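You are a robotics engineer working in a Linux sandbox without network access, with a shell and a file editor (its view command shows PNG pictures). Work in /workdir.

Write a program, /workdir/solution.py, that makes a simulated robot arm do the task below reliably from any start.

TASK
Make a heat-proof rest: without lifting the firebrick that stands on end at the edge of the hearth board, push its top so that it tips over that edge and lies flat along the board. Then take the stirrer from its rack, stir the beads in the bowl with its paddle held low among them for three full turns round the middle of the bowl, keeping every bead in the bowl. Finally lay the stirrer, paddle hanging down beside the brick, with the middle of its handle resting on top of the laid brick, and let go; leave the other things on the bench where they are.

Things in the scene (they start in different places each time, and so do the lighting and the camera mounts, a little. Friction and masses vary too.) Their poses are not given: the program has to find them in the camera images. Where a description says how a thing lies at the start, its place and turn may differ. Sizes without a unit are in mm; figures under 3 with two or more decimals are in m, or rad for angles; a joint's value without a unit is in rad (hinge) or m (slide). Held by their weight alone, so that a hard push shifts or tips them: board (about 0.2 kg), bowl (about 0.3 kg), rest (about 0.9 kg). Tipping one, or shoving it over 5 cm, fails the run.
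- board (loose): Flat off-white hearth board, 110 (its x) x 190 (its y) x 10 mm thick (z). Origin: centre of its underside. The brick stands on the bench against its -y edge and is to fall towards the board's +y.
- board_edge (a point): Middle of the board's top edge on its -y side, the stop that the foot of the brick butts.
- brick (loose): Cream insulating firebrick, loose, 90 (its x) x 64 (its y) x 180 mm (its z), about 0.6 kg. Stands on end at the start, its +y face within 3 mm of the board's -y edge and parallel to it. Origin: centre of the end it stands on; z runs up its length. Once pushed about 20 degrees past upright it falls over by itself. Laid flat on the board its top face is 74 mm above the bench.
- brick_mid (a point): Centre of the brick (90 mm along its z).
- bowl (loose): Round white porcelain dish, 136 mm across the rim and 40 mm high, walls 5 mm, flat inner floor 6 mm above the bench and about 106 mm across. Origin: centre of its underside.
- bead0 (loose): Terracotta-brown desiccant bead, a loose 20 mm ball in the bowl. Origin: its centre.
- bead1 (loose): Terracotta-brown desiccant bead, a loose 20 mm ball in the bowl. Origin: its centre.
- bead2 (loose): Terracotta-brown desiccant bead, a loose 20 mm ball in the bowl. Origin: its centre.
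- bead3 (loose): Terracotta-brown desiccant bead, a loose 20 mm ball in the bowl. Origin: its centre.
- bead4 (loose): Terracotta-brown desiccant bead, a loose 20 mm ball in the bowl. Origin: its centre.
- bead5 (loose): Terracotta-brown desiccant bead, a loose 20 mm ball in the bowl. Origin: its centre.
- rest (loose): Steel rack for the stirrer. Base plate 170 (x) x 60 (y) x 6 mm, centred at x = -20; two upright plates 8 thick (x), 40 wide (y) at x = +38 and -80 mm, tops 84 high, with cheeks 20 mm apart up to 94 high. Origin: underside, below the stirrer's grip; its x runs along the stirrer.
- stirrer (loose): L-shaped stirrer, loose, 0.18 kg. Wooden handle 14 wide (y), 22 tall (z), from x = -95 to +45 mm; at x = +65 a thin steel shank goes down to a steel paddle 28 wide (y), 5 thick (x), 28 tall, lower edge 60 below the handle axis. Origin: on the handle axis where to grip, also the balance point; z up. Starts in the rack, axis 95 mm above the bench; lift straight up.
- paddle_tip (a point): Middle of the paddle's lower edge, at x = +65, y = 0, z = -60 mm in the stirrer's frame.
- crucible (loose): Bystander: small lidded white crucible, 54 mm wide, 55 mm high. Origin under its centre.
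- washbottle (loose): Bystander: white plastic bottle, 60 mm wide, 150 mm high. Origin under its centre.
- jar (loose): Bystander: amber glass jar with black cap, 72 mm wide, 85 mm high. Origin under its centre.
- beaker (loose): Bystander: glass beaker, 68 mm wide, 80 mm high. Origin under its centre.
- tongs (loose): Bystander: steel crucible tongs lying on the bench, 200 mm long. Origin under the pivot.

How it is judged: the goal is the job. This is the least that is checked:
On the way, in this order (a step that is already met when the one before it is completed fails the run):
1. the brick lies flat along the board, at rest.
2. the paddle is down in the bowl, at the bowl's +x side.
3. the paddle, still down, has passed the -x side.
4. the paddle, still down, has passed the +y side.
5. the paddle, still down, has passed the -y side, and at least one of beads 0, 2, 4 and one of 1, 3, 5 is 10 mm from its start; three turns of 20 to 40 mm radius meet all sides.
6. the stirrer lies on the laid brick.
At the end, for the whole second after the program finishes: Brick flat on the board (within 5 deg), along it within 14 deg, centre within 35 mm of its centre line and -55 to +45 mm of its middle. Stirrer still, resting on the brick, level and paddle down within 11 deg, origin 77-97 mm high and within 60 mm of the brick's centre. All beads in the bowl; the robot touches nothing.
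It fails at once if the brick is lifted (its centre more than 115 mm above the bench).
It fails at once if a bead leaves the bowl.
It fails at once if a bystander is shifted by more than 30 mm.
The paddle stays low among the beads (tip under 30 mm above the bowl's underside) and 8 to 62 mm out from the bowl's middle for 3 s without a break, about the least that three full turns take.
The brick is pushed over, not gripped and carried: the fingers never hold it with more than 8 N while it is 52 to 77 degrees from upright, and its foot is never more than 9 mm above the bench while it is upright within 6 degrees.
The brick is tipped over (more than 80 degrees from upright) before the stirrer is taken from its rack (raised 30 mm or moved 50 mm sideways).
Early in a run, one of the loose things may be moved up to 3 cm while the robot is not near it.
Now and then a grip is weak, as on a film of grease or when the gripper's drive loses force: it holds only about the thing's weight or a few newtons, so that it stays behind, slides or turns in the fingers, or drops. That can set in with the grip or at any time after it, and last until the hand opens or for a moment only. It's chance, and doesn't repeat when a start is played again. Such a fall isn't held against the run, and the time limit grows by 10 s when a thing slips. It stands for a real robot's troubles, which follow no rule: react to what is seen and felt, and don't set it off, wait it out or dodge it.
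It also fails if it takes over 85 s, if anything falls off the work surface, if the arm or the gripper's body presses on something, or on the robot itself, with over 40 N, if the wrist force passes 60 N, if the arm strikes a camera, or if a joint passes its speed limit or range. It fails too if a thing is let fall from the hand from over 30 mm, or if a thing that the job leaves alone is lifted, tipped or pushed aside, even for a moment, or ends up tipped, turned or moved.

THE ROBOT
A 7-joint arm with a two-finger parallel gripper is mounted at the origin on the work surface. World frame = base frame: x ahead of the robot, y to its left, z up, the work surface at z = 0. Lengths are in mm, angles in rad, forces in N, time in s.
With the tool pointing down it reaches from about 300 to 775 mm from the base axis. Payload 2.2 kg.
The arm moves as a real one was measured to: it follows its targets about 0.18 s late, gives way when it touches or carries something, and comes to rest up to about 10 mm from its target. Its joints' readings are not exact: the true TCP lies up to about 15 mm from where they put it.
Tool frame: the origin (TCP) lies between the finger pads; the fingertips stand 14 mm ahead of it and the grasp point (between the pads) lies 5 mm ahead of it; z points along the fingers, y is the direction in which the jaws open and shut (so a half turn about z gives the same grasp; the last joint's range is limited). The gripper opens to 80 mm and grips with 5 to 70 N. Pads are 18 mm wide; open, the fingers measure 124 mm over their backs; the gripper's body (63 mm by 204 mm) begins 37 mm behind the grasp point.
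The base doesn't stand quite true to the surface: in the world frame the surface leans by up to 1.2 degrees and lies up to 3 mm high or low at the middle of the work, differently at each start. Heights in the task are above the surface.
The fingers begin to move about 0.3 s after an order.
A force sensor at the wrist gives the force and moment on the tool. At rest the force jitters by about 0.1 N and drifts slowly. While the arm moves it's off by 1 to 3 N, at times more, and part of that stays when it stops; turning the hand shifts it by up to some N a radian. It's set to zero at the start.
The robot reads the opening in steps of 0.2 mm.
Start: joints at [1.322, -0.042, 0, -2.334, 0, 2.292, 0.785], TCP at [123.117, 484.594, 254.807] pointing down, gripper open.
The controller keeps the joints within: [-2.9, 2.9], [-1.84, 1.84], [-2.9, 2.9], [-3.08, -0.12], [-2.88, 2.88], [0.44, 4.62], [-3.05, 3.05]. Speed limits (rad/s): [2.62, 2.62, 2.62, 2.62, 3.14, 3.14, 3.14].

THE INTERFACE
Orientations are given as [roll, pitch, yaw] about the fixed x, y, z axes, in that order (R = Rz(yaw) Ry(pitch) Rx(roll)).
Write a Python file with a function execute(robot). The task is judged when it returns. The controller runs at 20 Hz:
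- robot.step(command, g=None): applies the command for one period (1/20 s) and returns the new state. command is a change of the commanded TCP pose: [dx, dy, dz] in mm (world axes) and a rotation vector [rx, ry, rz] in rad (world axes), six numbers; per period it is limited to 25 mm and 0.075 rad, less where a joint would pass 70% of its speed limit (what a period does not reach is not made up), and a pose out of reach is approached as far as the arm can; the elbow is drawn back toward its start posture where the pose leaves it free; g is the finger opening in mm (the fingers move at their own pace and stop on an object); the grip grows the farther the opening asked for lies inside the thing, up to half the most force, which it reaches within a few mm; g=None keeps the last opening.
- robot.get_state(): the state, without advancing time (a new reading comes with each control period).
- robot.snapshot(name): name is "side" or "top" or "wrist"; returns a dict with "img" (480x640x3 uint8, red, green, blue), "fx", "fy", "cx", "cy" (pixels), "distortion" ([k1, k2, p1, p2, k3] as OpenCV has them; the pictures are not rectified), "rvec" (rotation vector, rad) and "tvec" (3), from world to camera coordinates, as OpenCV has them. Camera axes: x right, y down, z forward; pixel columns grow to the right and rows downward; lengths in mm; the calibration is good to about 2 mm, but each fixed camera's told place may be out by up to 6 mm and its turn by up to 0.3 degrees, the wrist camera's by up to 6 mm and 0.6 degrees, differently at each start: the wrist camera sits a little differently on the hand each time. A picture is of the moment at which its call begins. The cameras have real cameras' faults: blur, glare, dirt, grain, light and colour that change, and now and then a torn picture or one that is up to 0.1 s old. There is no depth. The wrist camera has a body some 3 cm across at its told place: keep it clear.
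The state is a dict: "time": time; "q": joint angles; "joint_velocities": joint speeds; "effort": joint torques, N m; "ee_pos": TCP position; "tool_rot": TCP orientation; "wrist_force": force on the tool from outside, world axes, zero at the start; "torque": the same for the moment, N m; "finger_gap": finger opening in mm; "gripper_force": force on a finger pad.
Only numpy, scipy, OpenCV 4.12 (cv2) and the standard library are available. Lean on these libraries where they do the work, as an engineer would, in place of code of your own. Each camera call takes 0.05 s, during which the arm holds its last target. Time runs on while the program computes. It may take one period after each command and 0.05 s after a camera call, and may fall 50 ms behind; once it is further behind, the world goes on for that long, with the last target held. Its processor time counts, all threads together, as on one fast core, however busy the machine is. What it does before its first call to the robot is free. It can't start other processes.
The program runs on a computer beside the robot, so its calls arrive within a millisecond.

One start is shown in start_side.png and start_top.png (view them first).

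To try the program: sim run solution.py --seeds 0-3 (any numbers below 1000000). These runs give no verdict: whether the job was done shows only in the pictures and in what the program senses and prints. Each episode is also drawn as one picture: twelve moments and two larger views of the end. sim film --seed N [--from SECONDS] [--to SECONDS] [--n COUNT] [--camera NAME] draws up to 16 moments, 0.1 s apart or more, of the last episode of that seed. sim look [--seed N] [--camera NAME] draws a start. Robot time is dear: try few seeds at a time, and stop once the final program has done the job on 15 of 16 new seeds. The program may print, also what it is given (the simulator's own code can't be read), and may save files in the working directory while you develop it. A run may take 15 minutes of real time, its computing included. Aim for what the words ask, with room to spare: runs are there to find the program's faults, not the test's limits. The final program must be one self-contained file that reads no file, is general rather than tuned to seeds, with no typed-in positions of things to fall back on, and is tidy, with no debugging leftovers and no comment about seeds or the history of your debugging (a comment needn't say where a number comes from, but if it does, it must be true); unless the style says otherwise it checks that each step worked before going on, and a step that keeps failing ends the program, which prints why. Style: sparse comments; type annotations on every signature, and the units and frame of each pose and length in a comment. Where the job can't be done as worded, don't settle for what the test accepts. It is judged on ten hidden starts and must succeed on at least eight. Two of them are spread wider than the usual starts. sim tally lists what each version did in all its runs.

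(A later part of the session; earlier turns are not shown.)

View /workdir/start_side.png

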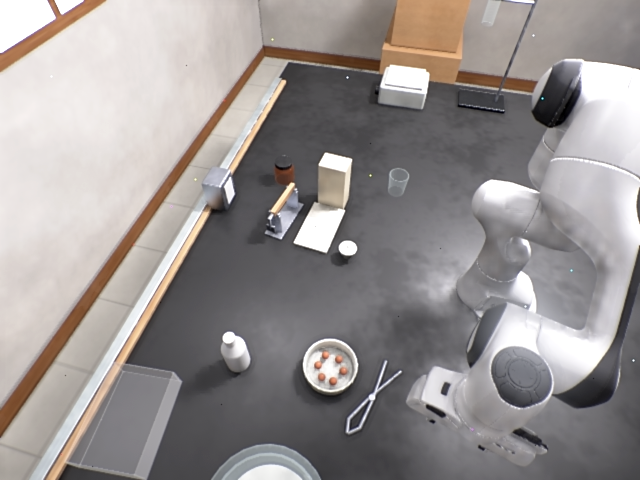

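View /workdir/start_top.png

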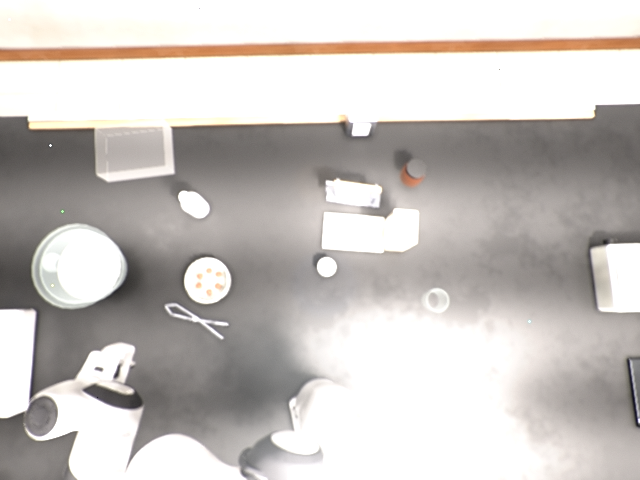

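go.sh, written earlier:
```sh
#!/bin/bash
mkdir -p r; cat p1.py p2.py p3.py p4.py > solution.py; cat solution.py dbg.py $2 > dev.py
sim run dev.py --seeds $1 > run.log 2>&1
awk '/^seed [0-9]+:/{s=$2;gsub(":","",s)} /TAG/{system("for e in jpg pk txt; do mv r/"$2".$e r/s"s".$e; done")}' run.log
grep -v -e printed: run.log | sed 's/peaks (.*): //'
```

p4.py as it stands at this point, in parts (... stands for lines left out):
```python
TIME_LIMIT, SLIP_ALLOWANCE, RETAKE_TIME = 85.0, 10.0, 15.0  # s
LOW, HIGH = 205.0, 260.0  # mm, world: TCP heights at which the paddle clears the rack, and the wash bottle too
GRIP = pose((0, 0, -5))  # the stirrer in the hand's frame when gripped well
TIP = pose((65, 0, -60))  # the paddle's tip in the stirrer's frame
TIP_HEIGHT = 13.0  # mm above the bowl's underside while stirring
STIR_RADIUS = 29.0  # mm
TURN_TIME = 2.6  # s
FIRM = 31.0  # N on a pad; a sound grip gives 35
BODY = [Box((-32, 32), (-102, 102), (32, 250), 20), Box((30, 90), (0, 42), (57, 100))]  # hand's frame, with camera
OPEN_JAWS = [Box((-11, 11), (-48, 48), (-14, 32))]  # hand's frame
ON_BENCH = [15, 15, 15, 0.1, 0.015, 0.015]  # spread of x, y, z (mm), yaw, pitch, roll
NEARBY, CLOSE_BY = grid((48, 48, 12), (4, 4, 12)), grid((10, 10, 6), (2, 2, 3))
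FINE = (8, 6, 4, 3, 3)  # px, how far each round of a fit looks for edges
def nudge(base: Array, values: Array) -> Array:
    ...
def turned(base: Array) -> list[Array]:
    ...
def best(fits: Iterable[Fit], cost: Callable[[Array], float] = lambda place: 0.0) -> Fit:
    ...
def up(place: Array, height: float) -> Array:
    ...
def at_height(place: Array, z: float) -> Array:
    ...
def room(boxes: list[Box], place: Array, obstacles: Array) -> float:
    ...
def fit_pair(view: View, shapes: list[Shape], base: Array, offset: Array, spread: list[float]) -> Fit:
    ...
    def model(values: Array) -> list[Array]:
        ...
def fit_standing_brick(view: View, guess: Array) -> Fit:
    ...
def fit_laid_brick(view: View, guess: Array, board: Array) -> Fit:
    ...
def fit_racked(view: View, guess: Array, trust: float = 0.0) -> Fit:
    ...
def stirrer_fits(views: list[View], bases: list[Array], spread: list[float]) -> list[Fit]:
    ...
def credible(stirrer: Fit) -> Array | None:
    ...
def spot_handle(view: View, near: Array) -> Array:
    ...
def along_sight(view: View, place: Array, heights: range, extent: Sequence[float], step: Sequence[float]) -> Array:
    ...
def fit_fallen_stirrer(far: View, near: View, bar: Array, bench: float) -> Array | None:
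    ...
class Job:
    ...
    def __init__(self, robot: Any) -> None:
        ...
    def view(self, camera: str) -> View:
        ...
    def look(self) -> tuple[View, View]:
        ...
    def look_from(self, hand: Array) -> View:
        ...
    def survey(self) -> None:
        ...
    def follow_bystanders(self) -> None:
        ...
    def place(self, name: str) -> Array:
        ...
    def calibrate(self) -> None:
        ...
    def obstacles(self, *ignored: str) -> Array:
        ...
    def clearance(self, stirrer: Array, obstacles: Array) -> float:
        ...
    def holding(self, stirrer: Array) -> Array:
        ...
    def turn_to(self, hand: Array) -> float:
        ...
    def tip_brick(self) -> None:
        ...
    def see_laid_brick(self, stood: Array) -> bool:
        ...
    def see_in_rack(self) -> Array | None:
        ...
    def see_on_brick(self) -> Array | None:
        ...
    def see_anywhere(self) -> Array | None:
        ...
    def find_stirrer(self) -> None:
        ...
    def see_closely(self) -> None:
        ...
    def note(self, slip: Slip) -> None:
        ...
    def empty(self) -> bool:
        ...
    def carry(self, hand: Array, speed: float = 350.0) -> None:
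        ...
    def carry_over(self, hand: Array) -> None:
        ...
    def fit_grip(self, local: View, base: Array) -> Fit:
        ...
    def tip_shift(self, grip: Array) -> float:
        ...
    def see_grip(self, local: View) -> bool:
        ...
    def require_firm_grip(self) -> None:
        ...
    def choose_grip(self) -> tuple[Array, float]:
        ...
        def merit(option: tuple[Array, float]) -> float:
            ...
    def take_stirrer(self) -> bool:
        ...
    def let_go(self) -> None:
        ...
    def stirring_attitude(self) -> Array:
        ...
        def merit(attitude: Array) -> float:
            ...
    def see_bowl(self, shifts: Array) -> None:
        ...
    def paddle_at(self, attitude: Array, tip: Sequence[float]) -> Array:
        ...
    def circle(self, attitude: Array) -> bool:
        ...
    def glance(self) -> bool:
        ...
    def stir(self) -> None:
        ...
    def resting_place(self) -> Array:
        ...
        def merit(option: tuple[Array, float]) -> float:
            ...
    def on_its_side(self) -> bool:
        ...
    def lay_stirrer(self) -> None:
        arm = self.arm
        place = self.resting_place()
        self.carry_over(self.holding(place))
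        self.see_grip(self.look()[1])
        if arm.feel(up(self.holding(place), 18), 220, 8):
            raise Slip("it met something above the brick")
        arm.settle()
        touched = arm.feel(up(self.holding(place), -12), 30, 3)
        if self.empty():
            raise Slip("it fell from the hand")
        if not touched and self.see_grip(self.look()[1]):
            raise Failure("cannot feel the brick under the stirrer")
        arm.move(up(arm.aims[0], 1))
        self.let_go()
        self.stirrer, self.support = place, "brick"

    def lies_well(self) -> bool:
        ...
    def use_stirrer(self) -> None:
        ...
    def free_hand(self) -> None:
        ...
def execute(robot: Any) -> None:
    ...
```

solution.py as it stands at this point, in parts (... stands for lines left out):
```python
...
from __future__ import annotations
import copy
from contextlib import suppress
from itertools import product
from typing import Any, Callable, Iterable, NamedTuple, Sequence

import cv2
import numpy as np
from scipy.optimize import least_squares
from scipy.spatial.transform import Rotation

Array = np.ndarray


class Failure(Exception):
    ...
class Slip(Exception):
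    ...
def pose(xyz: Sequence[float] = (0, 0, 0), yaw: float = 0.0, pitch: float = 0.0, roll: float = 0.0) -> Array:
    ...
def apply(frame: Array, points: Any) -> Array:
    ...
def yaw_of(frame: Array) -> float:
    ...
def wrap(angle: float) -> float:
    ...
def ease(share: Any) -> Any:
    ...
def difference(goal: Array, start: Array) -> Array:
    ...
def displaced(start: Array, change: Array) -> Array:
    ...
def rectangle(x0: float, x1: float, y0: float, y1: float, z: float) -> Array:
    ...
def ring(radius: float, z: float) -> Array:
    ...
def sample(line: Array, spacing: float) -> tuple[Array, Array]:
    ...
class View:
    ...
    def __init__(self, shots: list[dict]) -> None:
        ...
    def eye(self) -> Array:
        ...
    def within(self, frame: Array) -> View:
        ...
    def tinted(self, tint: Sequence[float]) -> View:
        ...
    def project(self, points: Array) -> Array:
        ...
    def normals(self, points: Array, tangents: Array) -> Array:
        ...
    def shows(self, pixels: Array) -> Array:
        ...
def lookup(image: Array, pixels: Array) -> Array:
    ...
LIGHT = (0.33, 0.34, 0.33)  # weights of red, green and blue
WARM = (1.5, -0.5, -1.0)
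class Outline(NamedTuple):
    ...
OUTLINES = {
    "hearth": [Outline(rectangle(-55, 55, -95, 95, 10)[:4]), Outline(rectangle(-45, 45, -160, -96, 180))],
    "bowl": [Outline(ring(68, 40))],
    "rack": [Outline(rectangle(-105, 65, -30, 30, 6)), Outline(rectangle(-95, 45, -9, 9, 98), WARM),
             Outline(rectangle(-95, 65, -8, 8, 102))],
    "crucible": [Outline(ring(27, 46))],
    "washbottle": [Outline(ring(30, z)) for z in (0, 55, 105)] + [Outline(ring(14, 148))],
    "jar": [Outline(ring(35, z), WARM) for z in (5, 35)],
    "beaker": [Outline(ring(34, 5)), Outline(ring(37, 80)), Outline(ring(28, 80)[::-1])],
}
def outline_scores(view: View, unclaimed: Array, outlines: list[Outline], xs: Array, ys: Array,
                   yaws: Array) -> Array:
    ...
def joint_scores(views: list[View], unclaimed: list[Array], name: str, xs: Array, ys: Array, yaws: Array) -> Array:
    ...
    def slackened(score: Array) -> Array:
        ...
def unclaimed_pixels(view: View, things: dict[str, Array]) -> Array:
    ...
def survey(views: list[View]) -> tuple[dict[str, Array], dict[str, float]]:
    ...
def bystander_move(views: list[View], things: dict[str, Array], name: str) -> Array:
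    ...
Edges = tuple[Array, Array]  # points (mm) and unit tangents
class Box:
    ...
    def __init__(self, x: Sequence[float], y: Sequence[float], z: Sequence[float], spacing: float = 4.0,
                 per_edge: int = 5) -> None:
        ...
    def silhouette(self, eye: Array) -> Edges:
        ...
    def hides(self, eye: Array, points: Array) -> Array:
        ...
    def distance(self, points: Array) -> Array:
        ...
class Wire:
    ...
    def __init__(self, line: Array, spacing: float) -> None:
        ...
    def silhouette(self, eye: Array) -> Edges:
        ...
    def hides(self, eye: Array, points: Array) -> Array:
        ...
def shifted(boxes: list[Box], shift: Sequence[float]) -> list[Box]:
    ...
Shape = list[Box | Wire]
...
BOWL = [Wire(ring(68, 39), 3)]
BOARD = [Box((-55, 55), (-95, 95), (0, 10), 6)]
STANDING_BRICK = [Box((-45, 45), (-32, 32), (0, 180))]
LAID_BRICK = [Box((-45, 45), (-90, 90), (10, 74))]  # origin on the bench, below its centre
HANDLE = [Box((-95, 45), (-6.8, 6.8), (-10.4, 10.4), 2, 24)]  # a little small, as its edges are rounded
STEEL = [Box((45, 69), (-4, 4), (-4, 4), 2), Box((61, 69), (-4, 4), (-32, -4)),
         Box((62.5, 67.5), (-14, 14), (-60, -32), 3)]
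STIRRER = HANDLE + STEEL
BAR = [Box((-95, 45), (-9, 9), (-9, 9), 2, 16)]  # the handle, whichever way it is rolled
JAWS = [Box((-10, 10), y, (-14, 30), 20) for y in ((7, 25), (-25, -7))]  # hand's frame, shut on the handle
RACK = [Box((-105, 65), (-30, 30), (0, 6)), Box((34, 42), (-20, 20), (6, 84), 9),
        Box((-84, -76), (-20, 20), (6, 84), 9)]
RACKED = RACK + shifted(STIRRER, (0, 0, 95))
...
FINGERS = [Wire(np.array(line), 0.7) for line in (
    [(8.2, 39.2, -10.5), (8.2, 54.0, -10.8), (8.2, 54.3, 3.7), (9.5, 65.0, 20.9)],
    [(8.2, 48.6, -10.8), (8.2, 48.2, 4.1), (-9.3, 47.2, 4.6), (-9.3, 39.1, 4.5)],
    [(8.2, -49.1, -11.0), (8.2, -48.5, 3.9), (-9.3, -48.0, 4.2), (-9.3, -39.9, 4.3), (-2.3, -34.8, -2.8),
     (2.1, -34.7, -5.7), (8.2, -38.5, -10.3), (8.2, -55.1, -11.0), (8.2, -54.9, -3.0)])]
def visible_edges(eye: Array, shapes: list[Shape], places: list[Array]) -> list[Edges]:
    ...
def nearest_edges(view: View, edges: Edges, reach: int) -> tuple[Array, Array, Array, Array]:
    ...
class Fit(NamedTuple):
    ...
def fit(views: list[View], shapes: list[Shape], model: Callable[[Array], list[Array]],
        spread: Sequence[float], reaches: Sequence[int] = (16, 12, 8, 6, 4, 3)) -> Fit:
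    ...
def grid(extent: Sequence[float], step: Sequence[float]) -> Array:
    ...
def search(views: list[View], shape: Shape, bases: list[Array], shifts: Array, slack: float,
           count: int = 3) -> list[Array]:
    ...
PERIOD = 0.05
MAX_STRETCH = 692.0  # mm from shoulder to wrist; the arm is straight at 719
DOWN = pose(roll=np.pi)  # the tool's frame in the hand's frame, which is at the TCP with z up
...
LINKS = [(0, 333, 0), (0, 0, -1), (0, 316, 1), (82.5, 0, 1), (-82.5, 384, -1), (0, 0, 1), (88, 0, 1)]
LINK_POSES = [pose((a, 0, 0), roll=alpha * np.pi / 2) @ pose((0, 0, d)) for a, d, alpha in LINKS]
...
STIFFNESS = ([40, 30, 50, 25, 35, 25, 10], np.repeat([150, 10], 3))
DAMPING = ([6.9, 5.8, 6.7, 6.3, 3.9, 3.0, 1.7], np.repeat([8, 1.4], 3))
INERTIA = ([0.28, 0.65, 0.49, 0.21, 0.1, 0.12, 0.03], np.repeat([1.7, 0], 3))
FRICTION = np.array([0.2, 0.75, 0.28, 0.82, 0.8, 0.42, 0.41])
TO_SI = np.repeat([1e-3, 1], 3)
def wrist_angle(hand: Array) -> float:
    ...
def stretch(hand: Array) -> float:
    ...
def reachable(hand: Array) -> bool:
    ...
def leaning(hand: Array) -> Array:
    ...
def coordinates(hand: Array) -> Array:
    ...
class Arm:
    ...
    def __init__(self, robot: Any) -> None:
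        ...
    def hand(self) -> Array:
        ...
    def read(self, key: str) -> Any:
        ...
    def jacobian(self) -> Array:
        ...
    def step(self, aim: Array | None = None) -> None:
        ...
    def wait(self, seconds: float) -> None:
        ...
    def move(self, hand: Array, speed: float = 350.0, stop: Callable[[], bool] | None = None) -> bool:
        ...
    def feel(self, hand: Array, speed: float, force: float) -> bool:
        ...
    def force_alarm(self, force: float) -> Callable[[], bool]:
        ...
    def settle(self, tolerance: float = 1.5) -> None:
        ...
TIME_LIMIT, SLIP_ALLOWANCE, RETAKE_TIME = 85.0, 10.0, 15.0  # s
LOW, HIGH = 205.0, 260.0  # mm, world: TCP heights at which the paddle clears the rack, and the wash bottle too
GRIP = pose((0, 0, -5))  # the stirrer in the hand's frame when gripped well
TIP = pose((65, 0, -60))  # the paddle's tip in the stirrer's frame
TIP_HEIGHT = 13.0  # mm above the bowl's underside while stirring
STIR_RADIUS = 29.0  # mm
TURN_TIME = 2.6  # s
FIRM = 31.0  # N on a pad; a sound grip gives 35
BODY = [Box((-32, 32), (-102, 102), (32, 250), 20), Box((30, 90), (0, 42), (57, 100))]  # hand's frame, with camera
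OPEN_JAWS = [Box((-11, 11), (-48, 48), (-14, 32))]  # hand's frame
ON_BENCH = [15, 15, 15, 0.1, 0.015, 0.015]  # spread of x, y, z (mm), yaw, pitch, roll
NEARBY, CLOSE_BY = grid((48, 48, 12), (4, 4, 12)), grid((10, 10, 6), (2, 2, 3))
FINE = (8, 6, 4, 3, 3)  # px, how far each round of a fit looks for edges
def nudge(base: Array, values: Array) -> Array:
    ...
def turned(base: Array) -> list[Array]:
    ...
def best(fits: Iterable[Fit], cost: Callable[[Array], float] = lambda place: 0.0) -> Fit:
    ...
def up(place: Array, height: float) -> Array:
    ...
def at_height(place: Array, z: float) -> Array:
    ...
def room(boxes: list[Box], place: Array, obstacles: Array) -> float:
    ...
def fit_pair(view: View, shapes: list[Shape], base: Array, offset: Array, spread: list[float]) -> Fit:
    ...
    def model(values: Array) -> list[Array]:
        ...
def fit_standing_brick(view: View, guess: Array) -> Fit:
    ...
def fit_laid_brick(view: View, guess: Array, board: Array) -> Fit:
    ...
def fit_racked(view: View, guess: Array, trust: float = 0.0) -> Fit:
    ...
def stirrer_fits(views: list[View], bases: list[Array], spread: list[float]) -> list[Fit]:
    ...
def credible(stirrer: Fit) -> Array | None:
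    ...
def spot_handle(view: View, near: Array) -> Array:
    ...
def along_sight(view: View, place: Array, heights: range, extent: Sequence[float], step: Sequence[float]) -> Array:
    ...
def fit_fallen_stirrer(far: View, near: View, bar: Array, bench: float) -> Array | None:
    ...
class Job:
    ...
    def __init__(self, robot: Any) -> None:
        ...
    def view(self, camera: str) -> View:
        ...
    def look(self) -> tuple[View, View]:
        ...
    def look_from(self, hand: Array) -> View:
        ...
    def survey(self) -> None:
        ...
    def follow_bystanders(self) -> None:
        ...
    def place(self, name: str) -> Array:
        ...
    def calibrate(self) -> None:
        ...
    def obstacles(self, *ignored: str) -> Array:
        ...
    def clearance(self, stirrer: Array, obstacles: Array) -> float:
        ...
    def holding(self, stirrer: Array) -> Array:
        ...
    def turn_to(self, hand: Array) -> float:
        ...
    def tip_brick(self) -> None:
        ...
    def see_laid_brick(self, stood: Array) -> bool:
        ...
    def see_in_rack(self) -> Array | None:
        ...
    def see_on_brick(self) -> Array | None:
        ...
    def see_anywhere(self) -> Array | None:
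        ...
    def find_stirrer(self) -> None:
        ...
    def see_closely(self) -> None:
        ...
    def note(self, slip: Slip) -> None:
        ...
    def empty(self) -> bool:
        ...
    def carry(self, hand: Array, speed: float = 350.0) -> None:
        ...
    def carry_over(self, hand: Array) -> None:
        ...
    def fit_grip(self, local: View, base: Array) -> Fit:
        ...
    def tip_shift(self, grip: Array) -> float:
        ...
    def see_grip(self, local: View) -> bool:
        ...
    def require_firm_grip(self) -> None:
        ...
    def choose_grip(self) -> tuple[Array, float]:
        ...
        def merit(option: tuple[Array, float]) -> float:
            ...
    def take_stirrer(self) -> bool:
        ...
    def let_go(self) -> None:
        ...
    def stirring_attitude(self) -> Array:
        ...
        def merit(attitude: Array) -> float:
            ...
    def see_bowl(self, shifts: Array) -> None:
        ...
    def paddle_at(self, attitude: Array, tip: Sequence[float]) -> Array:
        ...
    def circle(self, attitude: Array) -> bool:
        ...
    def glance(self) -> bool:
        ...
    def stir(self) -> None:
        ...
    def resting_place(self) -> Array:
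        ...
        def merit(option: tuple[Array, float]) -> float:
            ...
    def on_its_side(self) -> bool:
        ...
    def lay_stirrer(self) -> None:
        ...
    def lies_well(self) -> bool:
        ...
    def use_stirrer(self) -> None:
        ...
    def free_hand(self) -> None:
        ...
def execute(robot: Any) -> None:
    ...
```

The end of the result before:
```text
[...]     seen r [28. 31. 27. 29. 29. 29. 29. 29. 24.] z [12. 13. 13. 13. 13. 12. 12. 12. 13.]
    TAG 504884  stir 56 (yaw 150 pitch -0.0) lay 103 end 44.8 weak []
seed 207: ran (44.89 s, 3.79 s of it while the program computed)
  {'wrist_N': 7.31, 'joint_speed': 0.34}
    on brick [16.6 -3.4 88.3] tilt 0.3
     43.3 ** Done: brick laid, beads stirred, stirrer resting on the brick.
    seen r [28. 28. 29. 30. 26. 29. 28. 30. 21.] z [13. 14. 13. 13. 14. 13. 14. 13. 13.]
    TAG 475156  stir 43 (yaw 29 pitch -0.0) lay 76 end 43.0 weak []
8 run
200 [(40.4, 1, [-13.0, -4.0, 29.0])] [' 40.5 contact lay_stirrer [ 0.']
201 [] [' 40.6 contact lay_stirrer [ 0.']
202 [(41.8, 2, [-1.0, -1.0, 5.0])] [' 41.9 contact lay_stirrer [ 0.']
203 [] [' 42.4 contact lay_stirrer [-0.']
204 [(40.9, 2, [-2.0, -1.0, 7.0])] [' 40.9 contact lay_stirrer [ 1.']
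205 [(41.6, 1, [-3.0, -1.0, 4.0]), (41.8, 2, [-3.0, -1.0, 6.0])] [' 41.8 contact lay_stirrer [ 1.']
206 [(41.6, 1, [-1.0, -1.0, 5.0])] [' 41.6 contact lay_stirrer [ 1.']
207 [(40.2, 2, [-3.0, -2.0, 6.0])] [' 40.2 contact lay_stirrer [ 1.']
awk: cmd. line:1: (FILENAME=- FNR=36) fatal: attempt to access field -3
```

```bash
cd /workdir; sed -i 's/-12), 30, 3)/-12), 20, 3)/' p4.py; ./go.sh 30-33 inj_bowl.py | grep -v -e drawn -e 'seen r'; sim film --seed 205 --from 24 --to 35 --n 16 --camera wrist; sim film --seed 200 --from 6 --to 9 --n 12 --camera side
```

```text
seed 30: ran (85.18 s, 6.77 s of it while the program computed)
  {'wrist_N': 12.61, 'joint_speed': 0.34}
     26.1 ** INJECT
     27.8 ** The stirrer has to be gripped again: it fell from the hand.
    on brick [-6.  -6.5 86.8] tilt 0.2
     83.3 ** Done: brick laid, beads stirred, stirrer resting on the brick.
    TAG 498659  stir 46 (yaw 135 pitch -0.0) lay 92 end 83.1 weak [(27.1, 1, 10.2), (27.2, 26, 4.8)]
seed 31: ran (71.53 s, 6.22 s of it while the program computed)
  {'wrist_N': 5.84, 'joint_speed': 0.35}
     28.5 ** INJECT
     30.2 ** The stirrer has to be gripped again: it fell from the hand.
    on brick [ 9.2 -7.6 88.7] tilt 0.7
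     69.7 ** Done: brick laid, beads stirred, stirrer resting on the brick.
    TAG 510555  stir 44 (yaw 75 pitch -0.0) lay 49 end 69.5 weak [(30.9, 2, 2.6), (41.8, 1, 2.3)]
seed 32: stopped at 105.01 s: out of time (105.01 s, 8.98 s of it while the program computed)
  {'wrist_N': 13.64, 'joint_speed': 0.58}
     28.7 ** INJECT
     30.4 ** The stirrer has to be gripped again: it fell from the hand.
     43.1 ** The stirrer has to be gripped again: it has shifted in the fingers.
     55.1 ** The stirrer has to be gripped again: the grip is weak.
    TAG 473105  stir 38 (yaw 75 pitch -0.0) lay 58 end 105.0 weak [(29.6, 1, 20.7), (29.7, 27, 4.2)]
seed 33: ran (71.84 s, 6.09 s of it while the program computed)
  {'wrist_N': 3.29, 'joint_speed': 0.35}
     27.9 ** INJECT
     29.1 ** The stirrer has to be gripped again: it fell from the hand.
    on brick [11.  -4.3 87.1] tilt 0.1
     70.1 ** Done: brick laid, beads stirred, stirrer resting on the brick.
    TAG 474247  stir 55 (yaw 135 pitch -0.0) lay 96 end 69.9 weak []
4 run
picture: /workdir/pics/part_0_205.png
picture: /workdir/pics/part_1_200.png
```

View /workdir/pics/part_0_205.png

View /workdir/pics/part_1_200.png

```bash
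cd /workdir; python3 - <<'E'
import ast,re
src=open('solution.py').read();t=ast.parse(src)
for n in ast.walk(t):
    if isinstance(n,ast.FunctionDef):
        if n.returns is None or any(a.annotation is None and a.arg!='self' for a in n.args.args):print('untyped',n.name)
        if len(re.findall(r'\b'+n.name+r'\b',src))<2:print('unused',n.name)
for w in set(re.findall(r'\b[A-Z_]{3,}\b',src))|{'least_squares','copy','suppress','product'}:
    if len(re.findall(r'\b'+w+r'\b',src))<2:print('unused',w)
E
wc -l solution.py; awk 'length>120' solution.py; sed -n '1,30p;/- motion/,/- the job/p' solution.py
```

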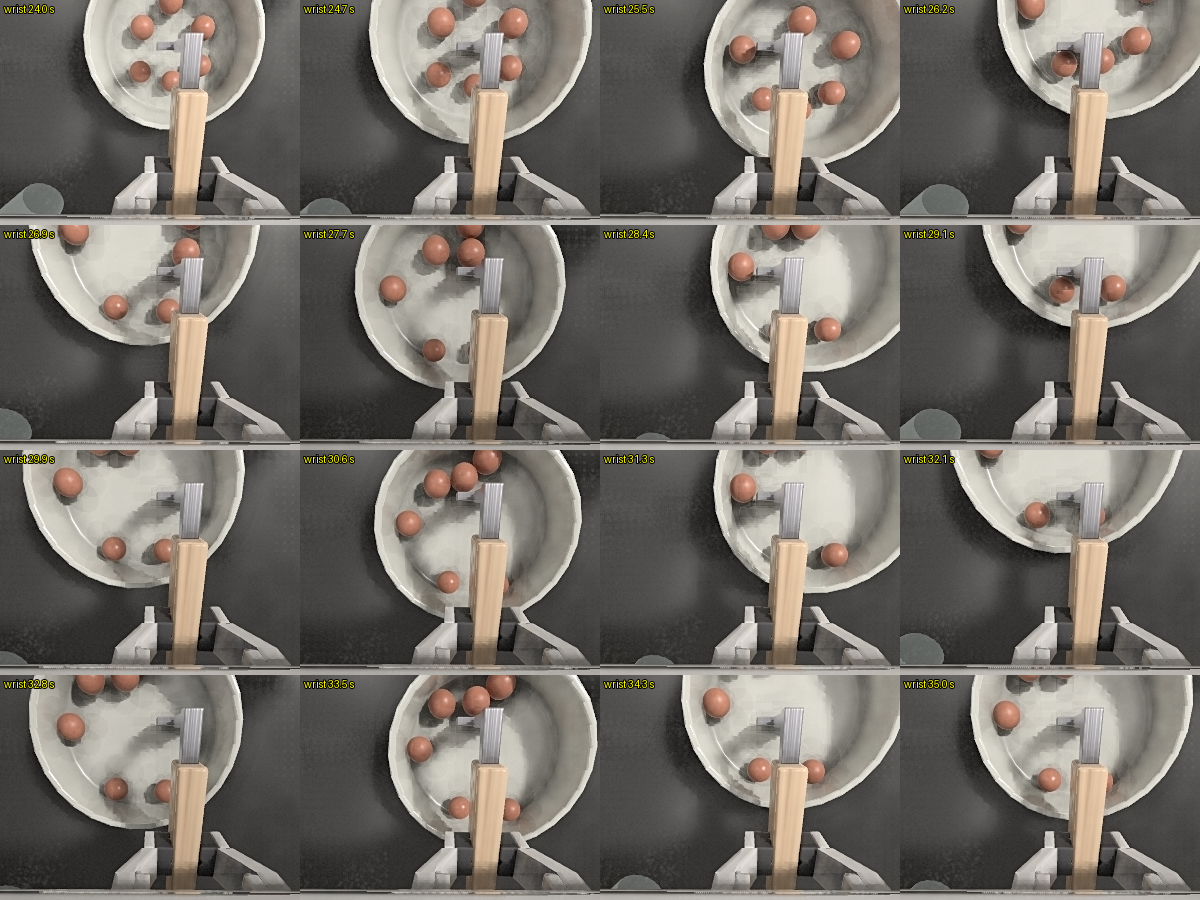

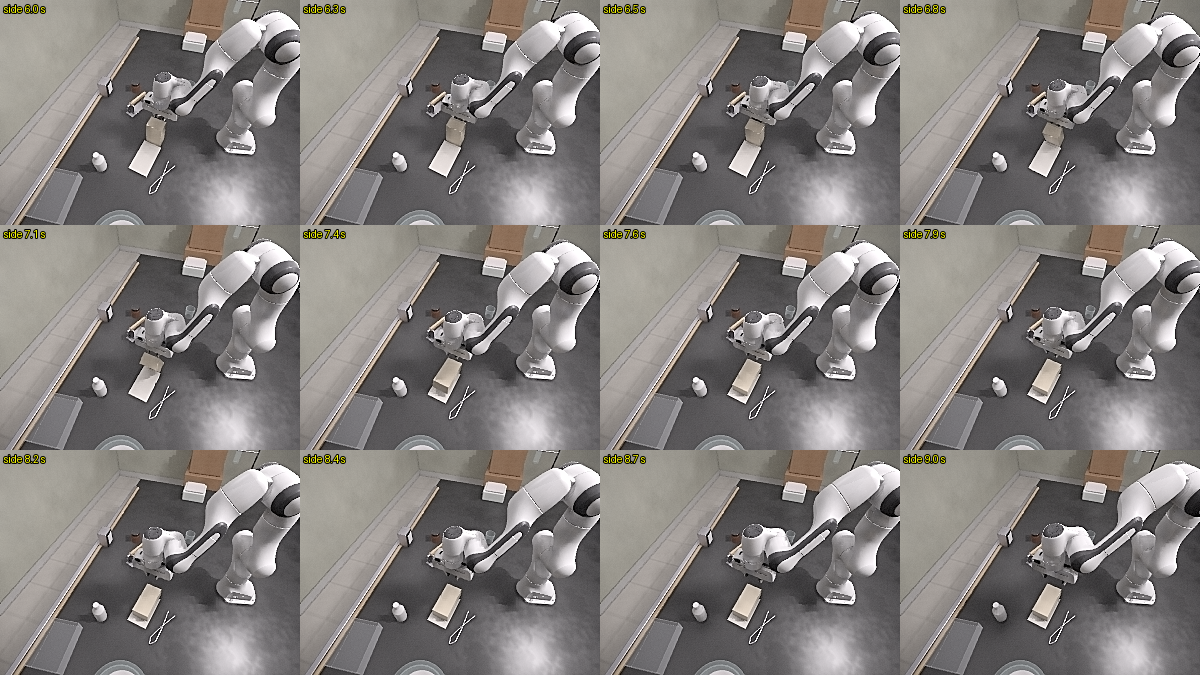

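```text
unused execute
unused least_squares
unused INTER_NEAREST
unused INTER_LINEAR
unused BORDER_REPLICATE
1184 solution.py
"""Tip the firebrick onto its board, stir the beads, and lay the stirrer on the brick.

Lengths are in mm, angles in rad, forces in N and times in s. A pose is a 4x4 matrix from
a thing's own frame to the world (robot base) frame, unless a comment names another frame.
"""
from __future__ import annotations

import copy
from contextlib import suppress
from itertools import product
from typing import Any, Callable, Iterable, NamedTuple, Sequence

import cv2
import numpy as np
from scipy.optimize import least_squares
from scipy.spatial.transform import Rotation

Array = np.ndarray


class Failure(Exception):
    """A step that could not be done."""


class Slip(Exception):
    """The stirrer is no longer held well."""


# ---------------------------------------------------------------- geometry

# ---------------------------------------------------------------- motion

PERIOD = 0.05
MAX_STRETCH = 692.0  # mm from shoulder to wrist; the arm is straight at 719
DOWN = pose(roll=np.pi)  # the tool's frame in the hand's frame, which is at the TCP with z up
# Modified Denavit-Hartenberg rows: a (mm), d (mm), alpha (quarter turns).
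LINKS = [(0, 333, 0), (0, 0, -1), (0, 316, 1), (82.5, 0, 1), (-82.5, 384, -1), (0, 0, 1), (88, 0, 1)]
LINK_POSES = [pose((a, 0, 0), roll=alpha * np.pi / 2) @ pose((0, 0, d)) for a, d, alpha in LINKS]
# A model of the arm's springs, in SI units up to a common factor: (per joint, at the TCP).
STIFFNESS = ([40, 30, 50, 25, 35, 25, 10], np.repeat([150, 10], 3))
DAMPING = ([6.9, 5.8, 6.7, 6.3, 3.9, 3.0, 1.7], np.repeat([8, 1.4], 3))
INERTIA = ([0.28, 0.65, 0.49, 0.21, 0.1, 0.12, 0.03], np.repeat([1.7, 0], 3))
FRICTION = np.array([0.2, 0.75, 0.28, 0.82, 0.8, 0.42, 0.41])
TO_SI = np.repeat([1e-3, 1], 3)


def wrist_angle(hand: Array) -> float:
    """Roughly the last joint's angle at this hand pose."""
    return wrap(np.arctan2(hand[1, 3], hand[0, 3]) + np.pi / 4 - yaw_of(hand))


def stretch(hand: Array) -> float:
    """Roughly the distance (mm) from the shoulder to the wrist at this hand pose."""
    x, y, z = apply(np.linalg.inv(hand), (0, 0, 333))
    return float(np.hypot(np.hypot(x, y) - 88, z - 205))


def reachable(hand: Array) -> bool:
    return np.hypot(*hand[:2, 3]) > 310 and stretch(hand) < MAX_STRETCH - 10 and abs(wrist_angle(hand)) < 2.75


def leaning(hand: Array) -> Array:
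    """The hand pose, leant towards the base as far as it takes to reach it."""
    axis = np.array([hand[1, 3], -hand[0, 3], 0]) / np.hypot(*hand[:2, 3])
    for angle in np.arange(0, 0.3, 0.01):
        leant = displaced(hand, np.concatenate([np.zeros(3), angle * axis]))
        if stretch(leant) <= MAX_STRETCH:
            return leant
    raise Failure("the place to go to is out of reach")


def coordinates(hand: Array) -> Array:
    """[x, y, z, yaw, pitch, roll], the yaw unwrapped so that the last joint stays in its range."""
    roll, pitch, _ = Rotation.from_matrix(hand[:3, :3]).as_euler("xyz")
    yaw = np.arctan2(hand[1, 3], hand[0, 3]) + np.pi / 4 - wrist_angle(hand)
    return np.array([*hand[:3, 3], yaw, pitch, roll])


class Arm:
    """Makes the hand follow its aims (world poses) three periods late, in spite of joint friction."""

    def __init__(self, robot: Any) -> None:
        self.robot = robot
        self.opening = 80.0  # mm
        self.command = self.hand()
        self.aims = [self.command] * 4  # newest first
        self.sliding = np.zeros(7)  # each joint's share of its friction, -1 to 1
        self.trim = np.zeros(6)  # mm and rad, world axes
        self.forces = [np.zeros(3)] * 4  # at the wrist, world axes, newest first

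    def hand(self) -> Array:
        state = self.robot.get_state()
        return pose(state["ee_pos"], *state["tool_rot"][::-1]) @ DOWN

    def read(self, key: str) -> Any:
        return self.robot.get_state()[key]

    def jacobian(self) -> Array:
        frame, columns = np.eye(4), []
        tcp = self.read("ee_pos")
        for link, angle in zip(LINK_POSES, self.read("q")):
            frame = frame @ link @ pose(yaw=angle)
            columns.append([*np.cross(frame[:3, 2], tcp - frame[:3, 3]), *frame[:3, 2]])
        return np.array(columns).T

    def step(self, aim: Array | None = None) -> None:
        aims = self.aims = [self.aims[0] if aim is None else aim] + self.aims[:-1]
        jacobian = self.jacobian()
        inverse = np.linalg.pinv(jacobian)
        stiffness, damping, inertia = (np.diag(joint) + jacobian.T * (tcp * TO_SI ** 2) @ jacobian
                                       for joint, tcp in (STIFFNESS, DAMPING, INERTIA))
        error = difference(aims[3], self.hand())
        after, before = (inverse @ difference(aims[i], aims[i + 1]) / PERIOD for i in (0, 1))
        speed = (after + before) / 2
        self.sliding = np.clip(self.sliding + 30 * speed + 60 * inverse @ error, -1, 1)
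        torque = FRICTION * self.sliding + damping @ speed + inertia @ (after - before) / PERIOD
        limit = np.repeat([20.0, 0.08], 3)
        self.trim = np.clip(self.trim + 0.08 * error, -limit, limit)
        lead = jacobian @ np.linalg.solve(stiffness, torque) + self.trim + np.clip(0.4 * error, -limit, limit)
        change = difference(displaced(aims[1], lead), self.command)
        # Stay inside the controller's limits, or part of the change would be lost unnoticed.
        change /= max(1.0, np.linalg.norm(change[:3]) / 24.5, np.linalg.norm(change[3:]) / 0.073,
                      np.abs(inverse @ change).max() / 0.08)
        self.command = displaced(self.command, change)
        self.forces = [self.robot.step(change, self.opening)["wrist_force"]] + self.forces[:-1]

    def wait(self, seconds: float) -> None:
        for _ in range(round(seconds / PERIOD)):
            self.step()

    def move(self, hand: Array, speed: float = 350.0, stop: Callable[[], bool] | None = None) -> bool:
        """Move at a peak speed in mm/s, straight but for a bow round the base; False if `stop` cut it short."""
        start = coordinates(self.aims[0])
        change = coordinates(leaning(hand)) - start
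        distance, angle = np.linalg.norm(change[:3]), np.linalg.norm(change[3:])
        seconds = max(1.5 * distance / speed, 1.5 * angle / 1.15, np.sqrt(6 * distance / 900), PERIOD)
        shares = ease(np.linspace(0, 1, int(np.ceil(seconds / PERIOD)) + 1))[:, None]
        path = start + change * shares
        radii = np.linalg.norm(path[:, :2], axis=1, keepdims=True)
        bow = max(0.0, min(380.0, radii[0, 0], radii[-1, 0]) - radii.min())
        path[:, :2] *= 1 + 4 * shares * (1 - shares) * bow / radii
        for now in path[1:]:
            self.step(pose(now[:3], *now[3:]))
            if stop and stop():
                return False
        return True

    def feel(self, hand: Array, speed: float, force: float) -> bool:
        """Move until the wrist force has changed by this much, and stay there; True if it did."""
        trim = self.trim
        if self.move(hand, speed, self.force_alarm(force)):
            return False
        self.aims, self.trim, self.sliding = [self.hand()] * 4, trim, np.zeros(7)
        return True

    def force_alarm(self, force: float) -> Callable[[], bool]:
        """A test of whether the wrist force differs by this much, twice running, from what it is now."""
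        free = np.median(self.forces, axis=0)
        return lambda: np.linalg.norm(self.forces[:2] - free, axis=1).min() > force

    def settle(self, tolerance: float = 1.5) -> None:
        """Wait, a second at most, until the hand is within tolerance (mm) of its aim."""
        self.wait(0.3)
        for _ in range(14):
            if np.linalg.norm(difference(self.aims[0], self.hand())[:3]) < tolerance:
                break
            self.step()


# ---------------------------------------------------------------- the job
```

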